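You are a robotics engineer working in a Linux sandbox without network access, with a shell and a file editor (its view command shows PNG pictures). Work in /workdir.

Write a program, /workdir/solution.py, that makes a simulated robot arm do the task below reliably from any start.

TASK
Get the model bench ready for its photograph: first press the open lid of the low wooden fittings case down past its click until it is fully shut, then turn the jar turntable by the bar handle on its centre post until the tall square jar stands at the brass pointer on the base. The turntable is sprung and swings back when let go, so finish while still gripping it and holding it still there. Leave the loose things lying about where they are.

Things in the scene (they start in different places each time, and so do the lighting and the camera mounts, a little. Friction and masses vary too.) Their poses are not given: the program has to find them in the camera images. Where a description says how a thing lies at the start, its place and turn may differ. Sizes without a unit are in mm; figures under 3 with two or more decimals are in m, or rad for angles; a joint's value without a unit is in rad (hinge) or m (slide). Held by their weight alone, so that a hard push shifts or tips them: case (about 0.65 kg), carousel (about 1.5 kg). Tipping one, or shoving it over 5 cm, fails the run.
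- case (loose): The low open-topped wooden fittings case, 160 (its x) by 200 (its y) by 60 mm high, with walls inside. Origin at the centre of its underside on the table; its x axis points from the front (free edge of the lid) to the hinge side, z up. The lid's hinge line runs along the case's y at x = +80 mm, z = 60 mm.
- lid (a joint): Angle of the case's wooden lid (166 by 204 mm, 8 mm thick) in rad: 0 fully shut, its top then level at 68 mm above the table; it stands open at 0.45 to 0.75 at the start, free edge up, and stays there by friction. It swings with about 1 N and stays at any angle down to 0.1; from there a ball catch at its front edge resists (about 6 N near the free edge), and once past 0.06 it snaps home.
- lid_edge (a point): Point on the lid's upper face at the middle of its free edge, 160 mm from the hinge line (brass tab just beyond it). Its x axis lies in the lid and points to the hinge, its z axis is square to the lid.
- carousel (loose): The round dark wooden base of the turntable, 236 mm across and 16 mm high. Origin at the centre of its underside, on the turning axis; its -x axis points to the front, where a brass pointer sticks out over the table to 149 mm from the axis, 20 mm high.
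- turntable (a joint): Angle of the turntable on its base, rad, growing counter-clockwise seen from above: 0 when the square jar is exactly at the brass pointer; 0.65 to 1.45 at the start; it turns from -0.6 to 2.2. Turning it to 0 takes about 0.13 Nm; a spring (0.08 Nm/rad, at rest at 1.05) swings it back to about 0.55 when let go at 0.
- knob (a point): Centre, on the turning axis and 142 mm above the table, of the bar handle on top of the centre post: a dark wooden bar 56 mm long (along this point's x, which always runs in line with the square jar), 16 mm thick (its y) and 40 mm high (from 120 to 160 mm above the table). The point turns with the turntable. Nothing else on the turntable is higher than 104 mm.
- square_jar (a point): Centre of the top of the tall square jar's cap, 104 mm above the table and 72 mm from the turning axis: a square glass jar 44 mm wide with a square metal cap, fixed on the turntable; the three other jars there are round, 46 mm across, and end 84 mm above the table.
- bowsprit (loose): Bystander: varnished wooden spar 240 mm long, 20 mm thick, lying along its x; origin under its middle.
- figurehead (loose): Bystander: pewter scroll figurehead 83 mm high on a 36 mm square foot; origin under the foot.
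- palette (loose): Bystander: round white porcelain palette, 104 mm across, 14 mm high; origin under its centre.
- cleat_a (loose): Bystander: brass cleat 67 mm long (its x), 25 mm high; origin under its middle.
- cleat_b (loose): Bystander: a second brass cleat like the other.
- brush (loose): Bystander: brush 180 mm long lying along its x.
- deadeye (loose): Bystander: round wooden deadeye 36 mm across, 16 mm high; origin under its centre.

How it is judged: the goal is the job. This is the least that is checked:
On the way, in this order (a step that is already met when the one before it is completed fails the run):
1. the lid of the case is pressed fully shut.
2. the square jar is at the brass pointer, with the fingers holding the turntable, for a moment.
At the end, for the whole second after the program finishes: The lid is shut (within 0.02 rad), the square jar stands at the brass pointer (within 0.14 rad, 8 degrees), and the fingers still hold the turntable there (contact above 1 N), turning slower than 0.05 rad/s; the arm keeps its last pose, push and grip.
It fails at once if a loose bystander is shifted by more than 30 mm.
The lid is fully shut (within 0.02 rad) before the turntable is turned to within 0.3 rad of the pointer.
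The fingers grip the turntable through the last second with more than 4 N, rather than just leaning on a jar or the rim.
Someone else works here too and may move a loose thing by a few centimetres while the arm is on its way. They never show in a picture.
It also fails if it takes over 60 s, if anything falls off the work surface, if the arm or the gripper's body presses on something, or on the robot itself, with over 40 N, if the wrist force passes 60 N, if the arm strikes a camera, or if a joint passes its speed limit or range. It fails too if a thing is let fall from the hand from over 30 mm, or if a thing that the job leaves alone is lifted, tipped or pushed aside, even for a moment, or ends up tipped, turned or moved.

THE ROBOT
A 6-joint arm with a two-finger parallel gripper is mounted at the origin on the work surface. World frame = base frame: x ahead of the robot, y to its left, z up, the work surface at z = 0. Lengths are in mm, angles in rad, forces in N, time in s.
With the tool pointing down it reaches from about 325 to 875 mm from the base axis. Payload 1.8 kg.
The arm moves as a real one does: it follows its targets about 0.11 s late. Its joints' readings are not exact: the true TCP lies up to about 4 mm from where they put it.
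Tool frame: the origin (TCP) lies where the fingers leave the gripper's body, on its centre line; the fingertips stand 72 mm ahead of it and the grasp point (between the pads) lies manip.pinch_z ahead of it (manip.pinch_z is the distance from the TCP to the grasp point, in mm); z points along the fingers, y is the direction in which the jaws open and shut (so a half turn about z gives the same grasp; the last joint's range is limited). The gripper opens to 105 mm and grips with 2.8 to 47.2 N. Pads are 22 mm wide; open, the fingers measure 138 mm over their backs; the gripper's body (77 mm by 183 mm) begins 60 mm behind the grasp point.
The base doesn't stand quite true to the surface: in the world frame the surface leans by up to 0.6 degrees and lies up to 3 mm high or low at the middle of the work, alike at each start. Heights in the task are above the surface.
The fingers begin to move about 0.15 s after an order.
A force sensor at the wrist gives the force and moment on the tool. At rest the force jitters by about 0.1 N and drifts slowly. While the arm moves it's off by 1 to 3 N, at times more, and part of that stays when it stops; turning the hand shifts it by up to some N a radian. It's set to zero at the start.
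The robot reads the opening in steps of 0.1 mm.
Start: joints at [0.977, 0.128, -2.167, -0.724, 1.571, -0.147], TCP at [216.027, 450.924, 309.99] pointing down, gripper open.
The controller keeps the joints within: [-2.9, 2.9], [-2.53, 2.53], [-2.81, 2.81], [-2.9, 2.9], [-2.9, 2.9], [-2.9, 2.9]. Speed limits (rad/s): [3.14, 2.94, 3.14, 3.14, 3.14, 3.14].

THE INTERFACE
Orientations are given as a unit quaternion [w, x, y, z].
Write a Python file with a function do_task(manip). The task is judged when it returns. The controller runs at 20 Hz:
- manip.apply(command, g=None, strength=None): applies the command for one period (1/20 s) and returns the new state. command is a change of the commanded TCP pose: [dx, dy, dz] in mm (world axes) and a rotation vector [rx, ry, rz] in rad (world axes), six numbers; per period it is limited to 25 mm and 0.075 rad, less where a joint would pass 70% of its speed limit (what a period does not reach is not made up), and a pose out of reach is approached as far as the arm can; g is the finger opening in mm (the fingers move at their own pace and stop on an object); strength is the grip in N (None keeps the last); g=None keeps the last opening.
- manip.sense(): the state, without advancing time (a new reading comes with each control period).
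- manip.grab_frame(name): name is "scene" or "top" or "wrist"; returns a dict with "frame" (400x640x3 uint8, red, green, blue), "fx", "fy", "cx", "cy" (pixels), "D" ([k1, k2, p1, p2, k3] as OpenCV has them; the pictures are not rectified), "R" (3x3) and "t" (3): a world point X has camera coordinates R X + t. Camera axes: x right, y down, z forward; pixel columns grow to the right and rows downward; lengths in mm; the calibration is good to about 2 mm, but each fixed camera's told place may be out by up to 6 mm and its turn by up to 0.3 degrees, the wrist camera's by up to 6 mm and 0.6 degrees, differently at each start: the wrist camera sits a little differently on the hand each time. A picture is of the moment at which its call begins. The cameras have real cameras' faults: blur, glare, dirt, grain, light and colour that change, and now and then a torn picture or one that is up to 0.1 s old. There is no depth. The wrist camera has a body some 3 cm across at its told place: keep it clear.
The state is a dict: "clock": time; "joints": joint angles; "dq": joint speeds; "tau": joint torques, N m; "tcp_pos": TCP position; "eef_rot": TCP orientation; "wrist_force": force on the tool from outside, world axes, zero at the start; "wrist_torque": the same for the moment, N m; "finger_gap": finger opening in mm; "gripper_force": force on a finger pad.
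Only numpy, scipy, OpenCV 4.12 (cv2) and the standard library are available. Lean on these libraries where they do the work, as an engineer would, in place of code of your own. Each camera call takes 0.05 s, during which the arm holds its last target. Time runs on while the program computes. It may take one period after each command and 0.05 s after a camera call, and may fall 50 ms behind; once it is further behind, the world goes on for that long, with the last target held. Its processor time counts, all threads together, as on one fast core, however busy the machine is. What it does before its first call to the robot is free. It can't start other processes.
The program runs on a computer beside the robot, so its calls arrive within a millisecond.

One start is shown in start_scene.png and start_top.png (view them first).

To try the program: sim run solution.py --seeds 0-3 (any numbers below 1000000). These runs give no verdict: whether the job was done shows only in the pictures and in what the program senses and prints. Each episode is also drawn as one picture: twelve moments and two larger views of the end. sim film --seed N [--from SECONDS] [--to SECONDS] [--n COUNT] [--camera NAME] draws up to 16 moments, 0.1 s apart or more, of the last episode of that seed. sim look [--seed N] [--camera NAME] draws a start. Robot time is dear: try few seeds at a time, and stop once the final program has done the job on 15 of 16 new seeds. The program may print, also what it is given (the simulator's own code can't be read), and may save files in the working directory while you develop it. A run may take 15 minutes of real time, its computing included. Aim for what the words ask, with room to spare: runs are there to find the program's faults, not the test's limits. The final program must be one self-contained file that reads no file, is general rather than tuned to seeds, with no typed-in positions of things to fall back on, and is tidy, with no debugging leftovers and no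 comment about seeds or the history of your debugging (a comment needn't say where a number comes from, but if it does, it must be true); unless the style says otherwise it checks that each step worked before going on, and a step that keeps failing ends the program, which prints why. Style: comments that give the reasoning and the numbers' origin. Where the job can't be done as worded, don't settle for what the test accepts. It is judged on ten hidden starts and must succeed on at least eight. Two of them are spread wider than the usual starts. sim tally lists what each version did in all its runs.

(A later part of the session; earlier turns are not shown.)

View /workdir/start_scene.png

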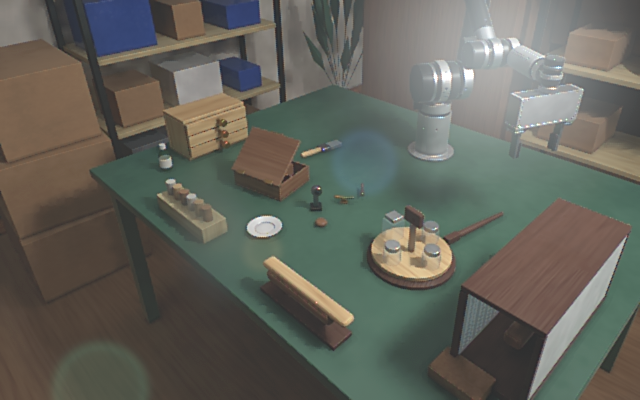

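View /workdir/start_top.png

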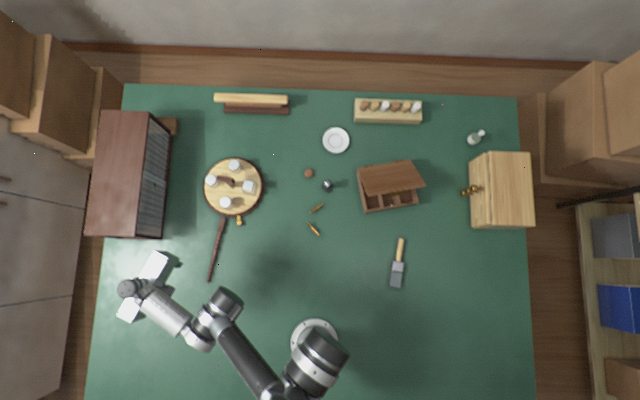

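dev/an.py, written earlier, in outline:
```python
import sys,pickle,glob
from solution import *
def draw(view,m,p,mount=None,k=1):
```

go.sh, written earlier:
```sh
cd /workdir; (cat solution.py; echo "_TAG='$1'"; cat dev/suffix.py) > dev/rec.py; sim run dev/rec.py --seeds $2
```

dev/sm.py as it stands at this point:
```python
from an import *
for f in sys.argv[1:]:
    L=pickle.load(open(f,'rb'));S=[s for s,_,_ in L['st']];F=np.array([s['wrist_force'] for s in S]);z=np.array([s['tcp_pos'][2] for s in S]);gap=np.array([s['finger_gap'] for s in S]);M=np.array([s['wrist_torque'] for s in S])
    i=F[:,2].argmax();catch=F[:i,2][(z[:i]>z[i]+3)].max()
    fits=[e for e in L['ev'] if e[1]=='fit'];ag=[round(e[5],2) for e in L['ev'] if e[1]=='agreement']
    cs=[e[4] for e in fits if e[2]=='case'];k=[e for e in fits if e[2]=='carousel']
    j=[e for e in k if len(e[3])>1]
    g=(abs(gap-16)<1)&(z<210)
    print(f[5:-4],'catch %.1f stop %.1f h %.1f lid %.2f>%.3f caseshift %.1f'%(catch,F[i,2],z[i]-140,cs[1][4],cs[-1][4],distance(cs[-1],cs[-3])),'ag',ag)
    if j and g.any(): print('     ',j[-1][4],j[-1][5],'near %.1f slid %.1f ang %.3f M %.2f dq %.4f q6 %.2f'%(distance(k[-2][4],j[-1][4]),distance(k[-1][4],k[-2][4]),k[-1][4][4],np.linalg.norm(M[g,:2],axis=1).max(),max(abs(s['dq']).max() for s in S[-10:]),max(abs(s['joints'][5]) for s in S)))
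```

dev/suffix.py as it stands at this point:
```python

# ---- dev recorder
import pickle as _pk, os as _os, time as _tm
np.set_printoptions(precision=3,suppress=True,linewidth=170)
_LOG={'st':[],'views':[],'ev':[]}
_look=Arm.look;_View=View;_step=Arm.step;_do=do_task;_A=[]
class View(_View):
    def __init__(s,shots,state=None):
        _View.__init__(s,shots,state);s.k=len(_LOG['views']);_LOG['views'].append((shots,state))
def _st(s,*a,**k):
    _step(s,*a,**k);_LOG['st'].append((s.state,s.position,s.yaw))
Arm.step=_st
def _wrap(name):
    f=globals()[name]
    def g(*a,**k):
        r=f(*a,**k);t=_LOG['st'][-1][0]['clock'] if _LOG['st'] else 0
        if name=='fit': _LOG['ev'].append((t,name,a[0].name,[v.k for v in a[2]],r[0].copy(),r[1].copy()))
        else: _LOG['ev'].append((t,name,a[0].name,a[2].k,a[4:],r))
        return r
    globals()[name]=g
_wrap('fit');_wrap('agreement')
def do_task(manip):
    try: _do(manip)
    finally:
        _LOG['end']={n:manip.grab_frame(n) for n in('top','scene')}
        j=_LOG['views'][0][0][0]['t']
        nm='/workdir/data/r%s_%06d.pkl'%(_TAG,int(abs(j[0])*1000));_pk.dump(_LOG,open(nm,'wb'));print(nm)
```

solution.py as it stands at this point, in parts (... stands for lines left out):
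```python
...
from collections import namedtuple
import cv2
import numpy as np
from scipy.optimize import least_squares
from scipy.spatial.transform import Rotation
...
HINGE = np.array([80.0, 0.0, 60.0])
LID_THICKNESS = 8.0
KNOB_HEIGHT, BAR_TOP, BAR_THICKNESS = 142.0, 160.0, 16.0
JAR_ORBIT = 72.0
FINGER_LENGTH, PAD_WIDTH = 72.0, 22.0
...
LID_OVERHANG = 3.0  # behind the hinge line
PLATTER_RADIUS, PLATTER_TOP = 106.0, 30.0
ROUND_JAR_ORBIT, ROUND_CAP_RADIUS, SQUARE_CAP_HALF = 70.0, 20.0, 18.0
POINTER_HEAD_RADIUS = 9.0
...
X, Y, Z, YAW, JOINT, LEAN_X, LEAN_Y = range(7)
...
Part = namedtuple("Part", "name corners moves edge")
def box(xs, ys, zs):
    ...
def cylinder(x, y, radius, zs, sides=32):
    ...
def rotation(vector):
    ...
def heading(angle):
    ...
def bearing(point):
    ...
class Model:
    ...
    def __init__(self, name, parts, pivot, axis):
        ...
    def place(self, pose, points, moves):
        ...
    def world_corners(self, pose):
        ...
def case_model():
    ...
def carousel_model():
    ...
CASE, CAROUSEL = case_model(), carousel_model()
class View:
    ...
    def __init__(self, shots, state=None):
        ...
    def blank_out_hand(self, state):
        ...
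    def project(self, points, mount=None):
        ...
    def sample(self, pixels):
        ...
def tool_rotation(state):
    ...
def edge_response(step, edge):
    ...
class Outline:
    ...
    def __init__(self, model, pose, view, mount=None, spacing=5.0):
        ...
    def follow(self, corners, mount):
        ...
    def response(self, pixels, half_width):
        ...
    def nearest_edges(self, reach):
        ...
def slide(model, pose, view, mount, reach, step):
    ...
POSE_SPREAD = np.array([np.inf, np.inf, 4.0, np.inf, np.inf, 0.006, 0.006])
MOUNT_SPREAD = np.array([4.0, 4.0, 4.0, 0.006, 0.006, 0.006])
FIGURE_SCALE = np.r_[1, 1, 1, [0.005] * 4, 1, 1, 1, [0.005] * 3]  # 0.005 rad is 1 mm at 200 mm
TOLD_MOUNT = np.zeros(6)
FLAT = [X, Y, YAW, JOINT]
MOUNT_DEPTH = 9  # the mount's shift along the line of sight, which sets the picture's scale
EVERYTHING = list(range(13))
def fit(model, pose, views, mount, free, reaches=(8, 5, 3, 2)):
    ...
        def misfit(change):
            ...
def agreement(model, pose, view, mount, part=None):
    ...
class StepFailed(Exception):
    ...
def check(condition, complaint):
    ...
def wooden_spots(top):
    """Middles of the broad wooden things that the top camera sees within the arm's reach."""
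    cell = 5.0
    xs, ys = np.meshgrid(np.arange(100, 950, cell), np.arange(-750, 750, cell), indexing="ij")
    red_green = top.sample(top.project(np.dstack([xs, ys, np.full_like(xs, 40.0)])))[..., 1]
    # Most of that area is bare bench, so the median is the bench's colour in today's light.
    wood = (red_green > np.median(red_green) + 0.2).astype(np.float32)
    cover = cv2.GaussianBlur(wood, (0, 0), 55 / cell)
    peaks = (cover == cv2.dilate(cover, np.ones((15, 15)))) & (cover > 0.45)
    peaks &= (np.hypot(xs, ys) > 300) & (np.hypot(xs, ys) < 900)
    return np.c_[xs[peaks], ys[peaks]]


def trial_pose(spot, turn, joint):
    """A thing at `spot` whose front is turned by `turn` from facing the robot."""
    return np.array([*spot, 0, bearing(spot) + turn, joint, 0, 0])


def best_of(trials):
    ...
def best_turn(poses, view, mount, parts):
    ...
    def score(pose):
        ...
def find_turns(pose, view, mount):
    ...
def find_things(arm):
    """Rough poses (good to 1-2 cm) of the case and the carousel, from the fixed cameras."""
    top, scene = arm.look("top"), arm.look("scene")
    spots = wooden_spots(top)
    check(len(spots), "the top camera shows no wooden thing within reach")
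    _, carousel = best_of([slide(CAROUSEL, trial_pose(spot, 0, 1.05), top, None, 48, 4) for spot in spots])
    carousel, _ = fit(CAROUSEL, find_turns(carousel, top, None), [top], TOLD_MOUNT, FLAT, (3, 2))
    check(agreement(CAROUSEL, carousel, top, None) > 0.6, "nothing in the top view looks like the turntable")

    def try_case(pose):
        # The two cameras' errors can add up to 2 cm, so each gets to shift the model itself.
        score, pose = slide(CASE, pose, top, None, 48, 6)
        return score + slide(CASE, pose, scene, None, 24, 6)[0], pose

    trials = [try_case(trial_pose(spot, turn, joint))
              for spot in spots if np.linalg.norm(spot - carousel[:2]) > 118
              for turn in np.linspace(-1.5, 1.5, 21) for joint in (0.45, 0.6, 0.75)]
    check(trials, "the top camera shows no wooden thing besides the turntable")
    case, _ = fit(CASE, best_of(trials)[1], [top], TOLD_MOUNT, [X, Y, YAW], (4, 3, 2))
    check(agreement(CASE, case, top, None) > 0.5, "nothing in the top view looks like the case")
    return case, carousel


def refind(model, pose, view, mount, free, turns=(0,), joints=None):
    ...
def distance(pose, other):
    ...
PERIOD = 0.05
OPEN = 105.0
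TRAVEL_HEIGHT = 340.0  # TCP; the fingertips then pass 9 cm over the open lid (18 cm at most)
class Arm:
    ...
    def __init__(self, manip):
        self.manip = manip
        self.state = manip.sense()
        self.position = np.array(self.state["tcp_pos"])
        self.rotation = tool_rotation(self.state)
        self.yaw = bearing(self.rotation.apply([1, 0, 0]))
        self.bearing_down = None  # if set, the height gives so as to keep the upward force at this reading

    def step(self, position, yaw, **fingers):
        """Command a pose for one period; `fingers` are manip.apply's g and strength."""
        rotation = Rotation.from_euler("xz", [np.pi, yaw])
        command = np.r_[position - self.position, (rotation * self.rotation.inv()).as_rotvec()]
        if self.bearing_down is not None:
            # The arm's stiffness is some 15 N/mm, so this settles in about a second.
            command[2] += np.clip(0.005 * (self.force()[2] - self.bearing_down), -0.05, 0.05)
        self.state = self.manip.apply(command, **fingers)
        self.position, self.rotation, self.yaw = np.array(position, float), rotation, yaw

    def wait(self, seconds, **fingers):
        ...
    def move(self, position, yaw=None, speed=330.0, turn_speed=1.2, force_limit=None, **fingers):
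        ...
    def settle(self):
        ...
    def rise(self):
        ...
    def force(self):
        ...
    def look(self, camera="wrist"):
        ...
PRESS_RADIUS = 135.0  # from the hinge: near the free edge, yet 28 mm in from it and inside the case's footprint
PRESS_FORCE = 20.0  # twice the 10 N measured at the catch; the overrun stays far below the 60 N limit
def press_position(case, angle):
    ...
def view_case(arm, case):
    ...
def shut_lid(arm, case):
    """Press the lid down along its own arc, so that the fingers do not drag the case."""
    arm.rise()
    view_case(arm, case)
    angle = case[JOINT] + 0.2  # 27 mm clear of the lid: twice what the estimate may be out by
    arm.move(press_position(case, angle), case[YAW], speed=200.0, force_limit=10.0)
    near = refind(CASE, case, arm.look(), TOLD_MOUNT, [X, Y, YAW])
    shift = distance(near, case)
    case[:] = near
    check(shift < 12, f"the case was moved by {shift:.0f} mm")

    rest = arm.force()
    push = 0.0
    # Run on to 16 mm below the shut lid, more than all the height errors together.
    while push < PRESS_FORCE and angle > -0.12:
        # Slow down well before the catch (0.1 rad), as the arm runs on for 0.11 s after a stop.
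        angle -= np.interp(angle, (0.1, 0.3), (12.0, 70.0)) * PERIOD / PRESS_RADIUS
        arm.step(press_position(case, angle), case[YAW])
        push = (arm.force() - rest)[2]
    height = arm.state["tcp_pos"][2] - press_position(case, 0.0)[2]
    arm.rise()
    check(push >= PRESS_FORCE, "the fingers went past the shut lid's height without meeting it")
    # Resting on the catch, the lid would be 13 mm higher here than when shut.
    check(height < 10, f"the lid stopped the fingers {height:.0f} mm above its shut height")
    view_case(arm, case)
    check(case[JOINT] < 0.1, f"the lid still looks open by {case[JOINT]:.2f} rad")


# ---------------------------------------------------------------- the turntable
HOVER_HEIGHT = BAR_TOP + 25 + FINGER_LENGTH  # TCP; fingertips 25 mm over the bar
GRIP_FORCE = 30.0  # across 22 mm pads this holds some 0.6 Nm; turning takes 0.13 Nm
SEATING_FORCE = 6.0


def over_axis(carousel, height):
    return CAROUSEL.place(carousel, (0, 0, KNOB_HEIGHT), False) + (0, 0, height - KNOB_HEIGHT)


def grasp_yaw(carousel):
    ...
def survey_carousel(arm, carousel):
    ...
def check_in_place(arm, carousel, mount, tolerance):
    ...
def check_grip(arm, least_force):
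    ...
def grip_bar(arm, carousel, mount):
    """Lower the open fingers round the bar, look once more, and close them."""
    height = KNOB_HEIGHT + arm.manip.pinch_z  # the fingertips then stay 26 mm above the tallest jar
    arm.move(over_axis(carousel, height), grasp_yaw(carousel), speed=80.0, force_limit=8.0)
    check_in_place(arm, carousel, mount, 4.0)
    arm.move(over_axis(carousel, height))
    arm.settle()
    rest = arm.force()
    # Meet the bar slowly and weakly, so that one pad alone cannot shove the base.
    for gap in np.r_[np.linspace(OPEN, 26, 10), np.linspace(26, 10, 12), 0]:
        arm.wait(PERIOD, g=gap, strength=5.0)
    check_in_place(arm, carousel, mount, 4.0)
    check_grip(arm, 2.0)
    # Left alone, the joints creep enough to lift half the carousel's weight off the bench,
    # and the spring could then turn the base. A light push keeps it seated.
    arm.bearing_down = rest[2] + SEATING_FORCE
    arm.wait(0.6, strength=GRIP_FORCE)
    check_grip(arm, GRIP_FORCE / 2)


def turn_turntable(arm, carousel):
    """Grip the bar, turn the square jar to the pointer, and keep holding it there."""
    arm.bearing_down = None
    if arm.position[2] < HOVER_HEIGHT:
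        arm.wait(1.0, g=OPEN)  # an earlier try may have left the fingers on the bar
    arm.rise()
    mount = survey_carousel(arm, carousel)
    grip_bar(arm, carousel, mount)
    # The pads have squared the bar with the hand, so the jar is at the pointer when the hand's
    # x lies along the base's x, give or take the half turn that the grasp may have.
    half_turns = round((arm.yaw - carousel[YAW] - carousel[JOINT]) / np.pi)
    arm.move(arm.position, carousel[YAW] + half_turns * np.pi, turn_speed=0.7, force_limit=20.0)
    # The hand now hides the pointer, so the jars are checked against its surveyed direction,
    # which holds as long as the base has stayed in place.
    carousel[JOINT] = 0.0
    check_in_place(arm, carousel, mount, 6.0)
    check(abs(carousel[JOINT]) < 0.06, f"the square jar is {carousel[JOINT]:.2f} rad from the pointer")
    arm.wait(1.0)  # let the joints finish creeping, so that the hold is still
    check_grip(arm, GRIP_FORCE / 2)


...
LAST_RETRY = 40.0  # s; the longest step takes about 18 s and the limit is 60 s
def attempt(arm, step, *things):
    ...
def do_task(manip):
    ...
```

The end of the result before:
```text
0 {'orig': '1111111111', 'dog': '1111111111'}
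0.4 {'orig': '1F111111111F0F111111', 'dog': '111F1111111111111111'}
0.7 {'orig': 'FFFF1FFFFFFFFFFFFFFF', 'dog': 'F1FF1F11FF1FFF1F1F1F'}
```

```bash
cd /workdir; python3 - <<'E'
s=open('solution.py').read()
i=s.index("    # Most of that area is bare");j=s.index("def trial_pose")
s=s[:i]+'''    # Redder than their surroundings at the things' own size; glare is broader and drops out.
    blobs = cv2.GaussianBlur(red_green, (0, 0), 55 / cell) - cv2.GaussianBlur(red_green, (0, 0), 110 / cell)
    peaks = (blobs == cv2.dilate(blobs, np.ones((15, 15)))) & (np.hypot(xs, ys) > 300) & (np.hypot(xs, ys) < 900)
    return np.c_[xs[peaks], ys[peaks]][np.argsort(-blobs[peaks])[:5]]


'''+s[j:]
s=s.replace('"""Middles of the broad wooden things that the top camera sees within the arm\'s reach."""','"""The five likeliest middles of broad wooden things within reach, seen from the top camera."""')
s=s.replace("top, None) > 0.6,","top, None) > 0.4,").replace("top, None) > 0.5,","top, None) > 0.4,")
open('solution.py','w').write(s)
s=open('dev/sm.py').read()
s=s.replace("'near %.1f","'Fz %.1f..%.1f end %.1f'%(F[g,2].min(),F[g,2].max(),F[-1,2]),'near %.1f").replace("max(abs(s['dq']).max() for s in S[-10:])","max(abs(s['dq'][0]-s['dq'][5]) for s in S[-15:])")
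open('dev/sm.py','w').write(s)
E
(cat solution.py; echo "_TAG='f'"; cat dev/suffix.py; cat <<'E'
_c=check;_once={'the square jar is','the case was moved'}
def check(c,m):
    for k in list(_once):
        if m.startswith(k): _once.remove(k);c=False
    _c(c,m)
E
) > dev/force.py; sim run dev/force.py --seeds 4; bash dev/go.sh c 10-12 | grep -v drawn; python3 dev/sm.py data/rf_* data/rc_*; python3 dev/an.py data/rf_* > /dev/null
```

View /workdir/dev/o.png

```text
seed 4: ran (46.93 s, 1.57 s of it while the program computed)
  peaks (forces smoothed over 0.04 s; joint_speed as a share of its limit): {'wrist_N': 25.9, 'joint_speed': 0.37}
  printed:
    shut_lid: the case was moved by 1 mm; trying again
    turn_turntable: the square jar is 0.01 rad from the pointer; trying again
    Lid shut; square jar held -0.001 rad from the pointer with 30 N.
    /workdir/data/rf_001360.pkl
seed 4 drawn, picture: /workdir/pics/film_18_4.png
1 run
seed 10: ran (29.87 s, 1.12 s of it while the program computed)
  peaks (forces smoothed over 0.04 s; joint_speed as a share of its limit): {'wrist_N': 26.19, 'joint_speed': 0.37}
  printed:
    Lid shut; square jar held +0.001 rad from the pointer with 30 N.
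    /workdir/data/rc_031765.pkl
seed 11: ran (29.3 s, 1.15 s of it while the program computed)
  peaks (forces smoothed over 0.04 s; joint_speed as a share of its limit): {'wrist_N': 27.11, 'joint_speed': 0.37}
  printed:
    Lid shut; square jar held +0.002 rad from the pointer with 30 N.
    /workdir/data/rc_011392.pkl
seed 12: ran (28.74 s, 1.24 s of it while the program computed)
  peaks (forces smoothed over 0.04 s; joint_speed as a share of its limit): {'wrist_N': 26.9, 'joint_speed': 0.37}
  printed:
    Lid shut; square jar held -0.001 rad from the pointer with 30 N.
    /workdir/data/rc_014844.pkl
3 run
rf_001360 catch 11.0 stop 24.9 h -0.3 lid 0.62>0.015 caseshift 1.8 ag [0.96, 1.0, 0.92, 0.88, 0.96, 0.89, 0.9, 0.9, 1.0, 0.86, 0.84, 0.84, 0.88, 0.82, 0.79, 0.61, 0.93, 0.85, 0.83, 0.85, 0.87, 0.8, 0.77]
      [ 519.031 -170.435   -5.234   -0.515    0.559    0.007    0.006] [ 1.238 -3.374  4.614 -0.005 -0.004 -0.003] Fz -11.6..8.2 end 6.8 near 0.5 slid 0.7 ang -0.001 M 1.62 dq 0.0009 q6 1.31
rc_011392 catch 10.0 stop 27.0 h -0.8 lid 0.64>0.002 caseshift 1.2 ag [0.95, 1.0, 0.92, 0.88, 0.9, 0.93, 1.0, 0.83, 0.89, 0.94, 0.91, 0.83, 0.81]
      [ 555.94  -289.328   -4.338   -0.756    0.935    0.007    0.005] [ 1.749  1.728  4.92  -0.007  0.006  0.001] Fz -9.6..6.5 end 6.4 near 1.3 slid 1.4 ang 0.002 M 1.16 dq 0.0006 q6 1.02
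rc_014844 catch 10.6 stop 27.1 h -0.8 lid 0.62>0.011 caseshift 1.7 ag [0.97, 0.99, 0.89, 0.81, 0.9, 0.9, 0.97, 0.83, 0.86, 0.83, 0.88, 0.8, 0.78]
      [ 602.543 -138.844   -0.893    0.242    1.373    0.007    0.006] [ 0.603 -2.364  0.367 -0.002 -0.005 -0.002] Fz -0.5..7.2 end 7.2 near 0.6 slid 0.5 ang -0.001 M 1.31 dq 0.0012 q6 1.96
rc_031765 catch 10.8 stop 25.2 h -0.7 lid 0.74>0.007 caseshift 1.8 ag [0.96, 1.0, 0.92, 0.88, 0.89, 0.92, 1.0, 0.87, 0.85, 0.86, 0.85, 0.78, 0.81]
      [ 571.477 -338.774   -4.788   -0.077    1.31     0.008    0.004] [-2.345  1.444  5.331 -0.002 -0.006 -0.003] Fz -0.7..9.5 end 9.4 near 0.7 slid 0.7 ang 0.001 M 1.82 dq 0.0008 q6 1.88
```

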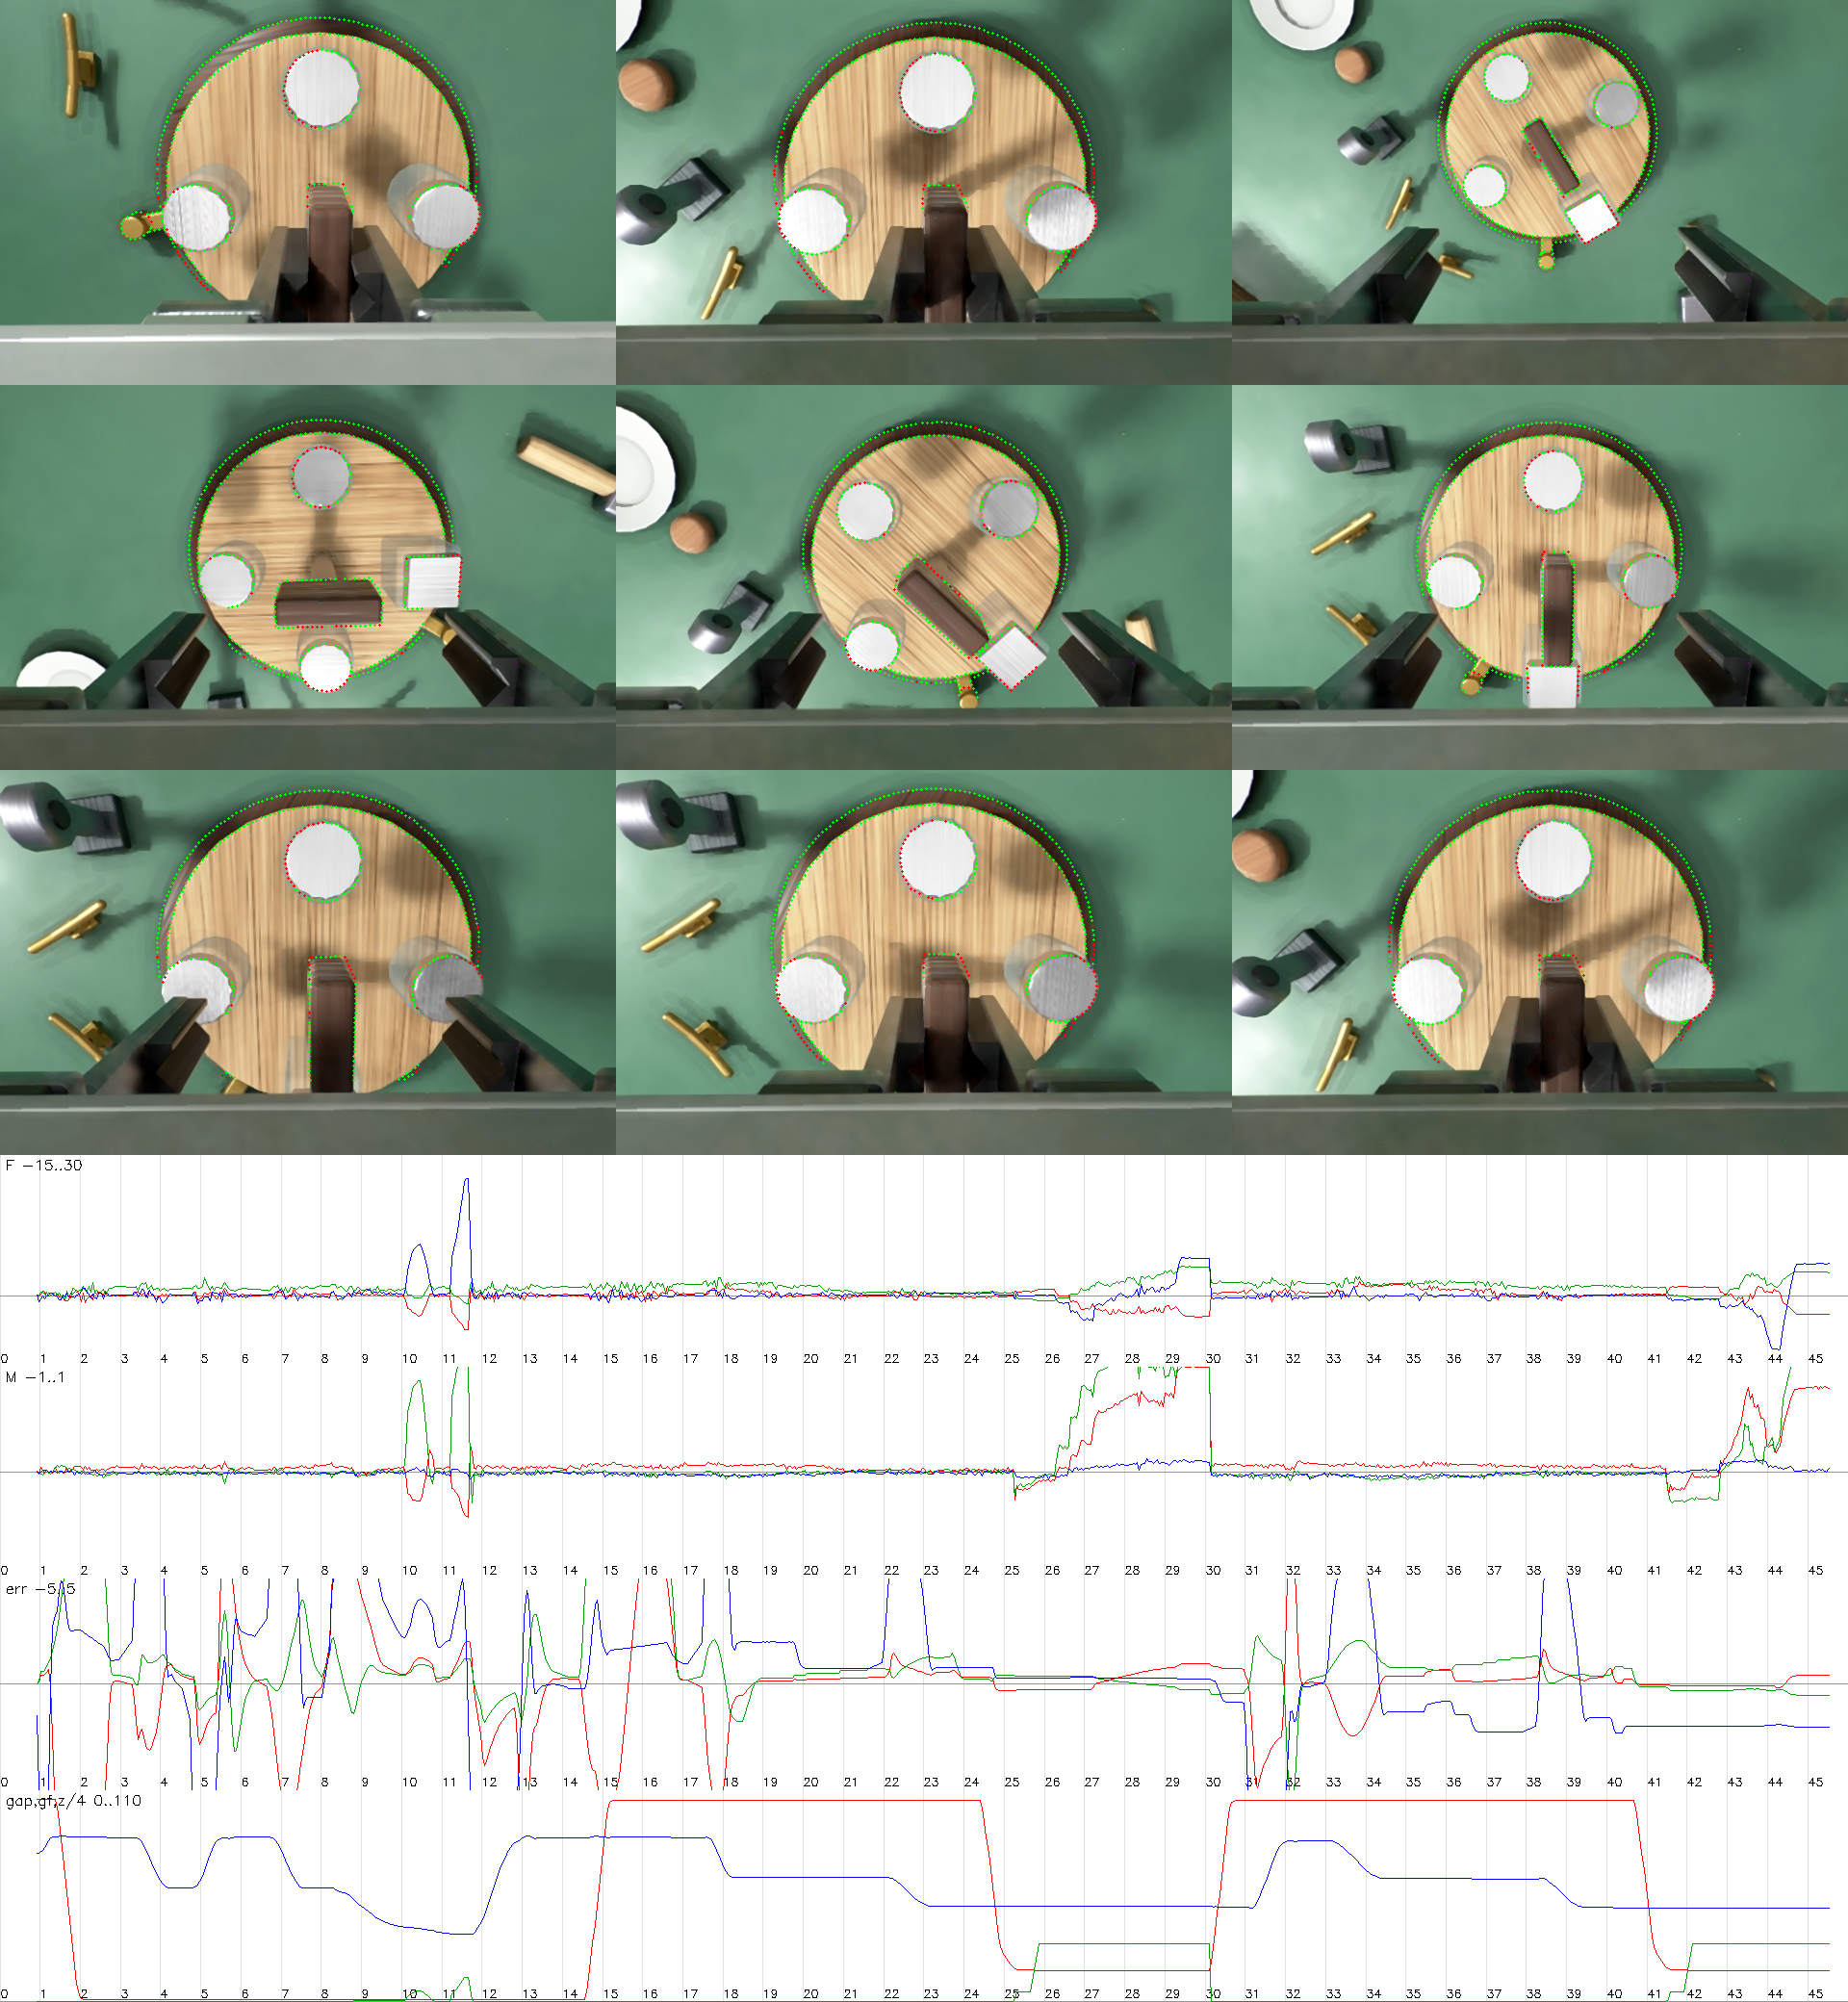

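```bash
cd /workdir; cp solution.py dev/v_reg.py; python3 - <<'E'
s=open('solution.py').read()
def rep(a,b):
    global s
    assert s.count(a)==1,a
    s=s.replace(a,b)
def sec(a,b,new):
    global s
    i=s.index(a);j=s.index(b,i);s=s[:i]+new+s[j:]
sec("        if self.bearing_down is not None","        self.state = self.manip.apply","")
sec("        self.bearing_down = None","\n    def step","")
rep("    arm.bearing_down = None\n","")
rep("SEATING_FORCE = 6.0\n","SEATING_SLIDE = 3.0\n")
sec("    height = KNOB_HEIGHT + arm","    arm.move(over_axis(carousel, height), grasp","    height = KNOB_HEIGHT + arm.manip.pinch_z + SEATING_SLIDE\n")
rep("    arm.settle()\n    rest = arm.force()\n    # Meet","    # Meet")
sec("    check_in_place(arm, carousel, mount, 4.0)\n    check_grip(arm, 2.0)","    check_grip(arm, GRIP_FORCE / 2)",'''    arm.wait(0.3)
    check_grip(arm, 2.0)
    # Left alone, the joints creep enough to lift much of the carousel's weight off the bench,
    # and the base could then turn too. Sliding the weak grip down the bar leaves the arm
    # bearing down on it, no harder than the pads' friction allows.
    arm.move(arm.position - (0, 0, SEATING_SLIDE), speed=8.0)
    check_in_place(arm, carousel, mount, 4.0)
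    arm.wait(0.4, strength=GRIP_FORCE)
''')
open('solution.py','w').write(s)
s=open('dev/suffix.py').read()
s=s.replace("    try: _do(manip)\n","""    try:
        _do(manip)
        for i in range(30):
            _LOG['st'].append((manip.apply(np.zeros(6)),*_LOG['st'][-1][1:]))
""")
open('dev/suffix.py','w').write(s)
E
cat > dev/p.py <<'E'
from an import *
ims=[]
for f in sys.argv[1:]:
    L=pickle.load(open(f,'rb'));S=[s for s,_,_ in L['st']];T=S[-1]['clock'];S=[s for s in S if s['clock']>T-10]
    t=np.array([s['clock'] for s in S])-T+10;im=np.full((240,640,3),255,np.uint8);fy=lambda y:150-y*6
    for y in(-10,0,10,20): cv2.line(im,(0,fy(y)),(640,fy(y)),(200,)*3)
    Y=np.array([[*s['wrist_force'],s['dq'][5]*20,s['gripper_force']/2] for s in S])
    for i,c in enumerate([(0,0,255),(0,160,0),(255,0,0),(0,0,0),(0,200,255)]): cv2.polylines(im,[np.c_[t*63,fy(Y[:,i])].astype(np.int32)],0,c,2 if i==2 else 1)
    cv2.putText(im,f[5:],(5,15),0,.5,(0,0,0));ims.append(im)
while len(ims)%3: ims.append(0*ims[0]+255)
cv2.imwrite('dev/o.png',np.vstack([np.hstack(ims[i:i+3]) for i in range(0,len(ims),3)]))
E
bash dev/go.sh d 10-13 | grep -v drawn; python3 dev/sm.py data/rd_*; python3 dev/p.py data/rb_* data/rc_* data/rd_*
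```

View /workdir/dev/o.png

```text
seed 10: ran (31.72 s, 1.12 s of it while the program computed)
  peaks (forces smoothed over 0.04 s; joint_speed as a share of its limit): {'wrist_N': 26.19, 'joint_speed': 0.37}
  printed:
    Lid shut; square jar held +0.002 rad from the pointer with 30 N.
    /workdir/data/rd_031765.pkl
seed 11: ran (31.0 s, 1.15 s of it while the program computed)
  peaks (forces smoothed over 0.04 s; joint_speed as a share of its limit): {'wrist_N': 27.11, 'joint_speed': 0.37}
  printed:
    Lid shut; square jar held +0.007 rad from the pointer with 30 N.
    /workdir/data/rd_011392.pkl
seed 12: ran (30.59 s, 1.24 s of it while the program computed)
  peaks (forces smoothed over 0.04 s; joint_speed as a share of its limit): {'wrist_N': 26.9, 'joint_speed': 0.37}
  printed:
    Lid shut; square jar held +0.003 rad from the pointer with 30 N.
    /workdir/data/rd_014844.pkl
seed 13: ran (32.17 s, 1.18 s of it while the program computed)
  peaks (forces smoothed over 0.04 s; joint_speed as a share of its limit): {'wrist_N': 26.09, 'joint_speed': 0.37}; upsets: ['carousel was moved 32 mm at 15.1 s']
  printed:
    Lid shut; square jar held +0.002 rad from the pointer with 30 N.
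    /workdir/data/rd_004068.pkl
4 run
rd_004068 catch 10.5 stop 25.4 h -1.8 lid 0.75>0.003 caseshift 1.1 ag [0.96, 1.0, 0.92, 0.88, 0.9, 0.94, 0.89, 0.91, 0.89, 0.87, 0.87, 0.8, 0.83]
      [584.772 320.308  -0.637   0.138   0.881   0.005   0.006] [ 2.415 -0.144  0.601  0.002  0.006  0.   ] Fz -4.6..9.2 end 7.2 near 0.5 slid 0.4 ang 0.002 M 1.55 dq 0.0012 q6 0.96
rd_011392 catch 10.0 stop 27.0 h -0.8 lid 0.64>0.002 caseshift 1.2 ag [0.95, 1.0, 0.92, 0.88, 0.9, 0.93, 1.0, 0.83, 0.89, 0.94, 0.92, 0.84, 0.82]
      [ 555.94  -289.328   -4.338   -0.756    0.935    0.007    0.005] [ 1.749  1.728  4.92  -0.007  0.006  0.001] Fz -8.8..8.6 end 6.2 near 0.7 slid 0.6 ang 0.007 M 1.10 dq 0.0011 q6 1.02
rd_014844 catch 10.6 stop 27.1 h -0.8 lid 0.62>0.011 caseshift 1.7 ag [0.97, 0.99, 0.89, 0.81, 0.9, 0.9, 0.97, 0.83, 0.86, 0.83, 0.87, 0.8, 0.78]
      [ 602.543 -138.844   -0.893    0.242    1.373    0.007    0.006] [ 0.603 -2.364  0.367 -0.002 -0.005 -0.002] Fz 0.3..11.1 end 7.6 near 1.8 slid 0.5 ang 0.003 M 1.46 dq 0.0008 q6 1.96
rd_031765 catch 10.8 stop 25.2 h -0.7 lid 0.74>0.007 caseshift 1.8 ag [0.96, 1.0, 0.92, 0.88, 0.89, 0.92, 1.0, 0.87, 0.85, 0.86, 0.86, 0.78, 0.82]
      [ 571.477 -338.774   -4.788   -0.077    1.31     0.008    0.004] [-2.345  1.444  5.331 -0.002 -0.006 -0.003] Fz -0.6..12.5 end 10.1 near 0.9 slid 0.3 ang 0.002 M 1.83 dq 0.0011 q6 1.88
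```

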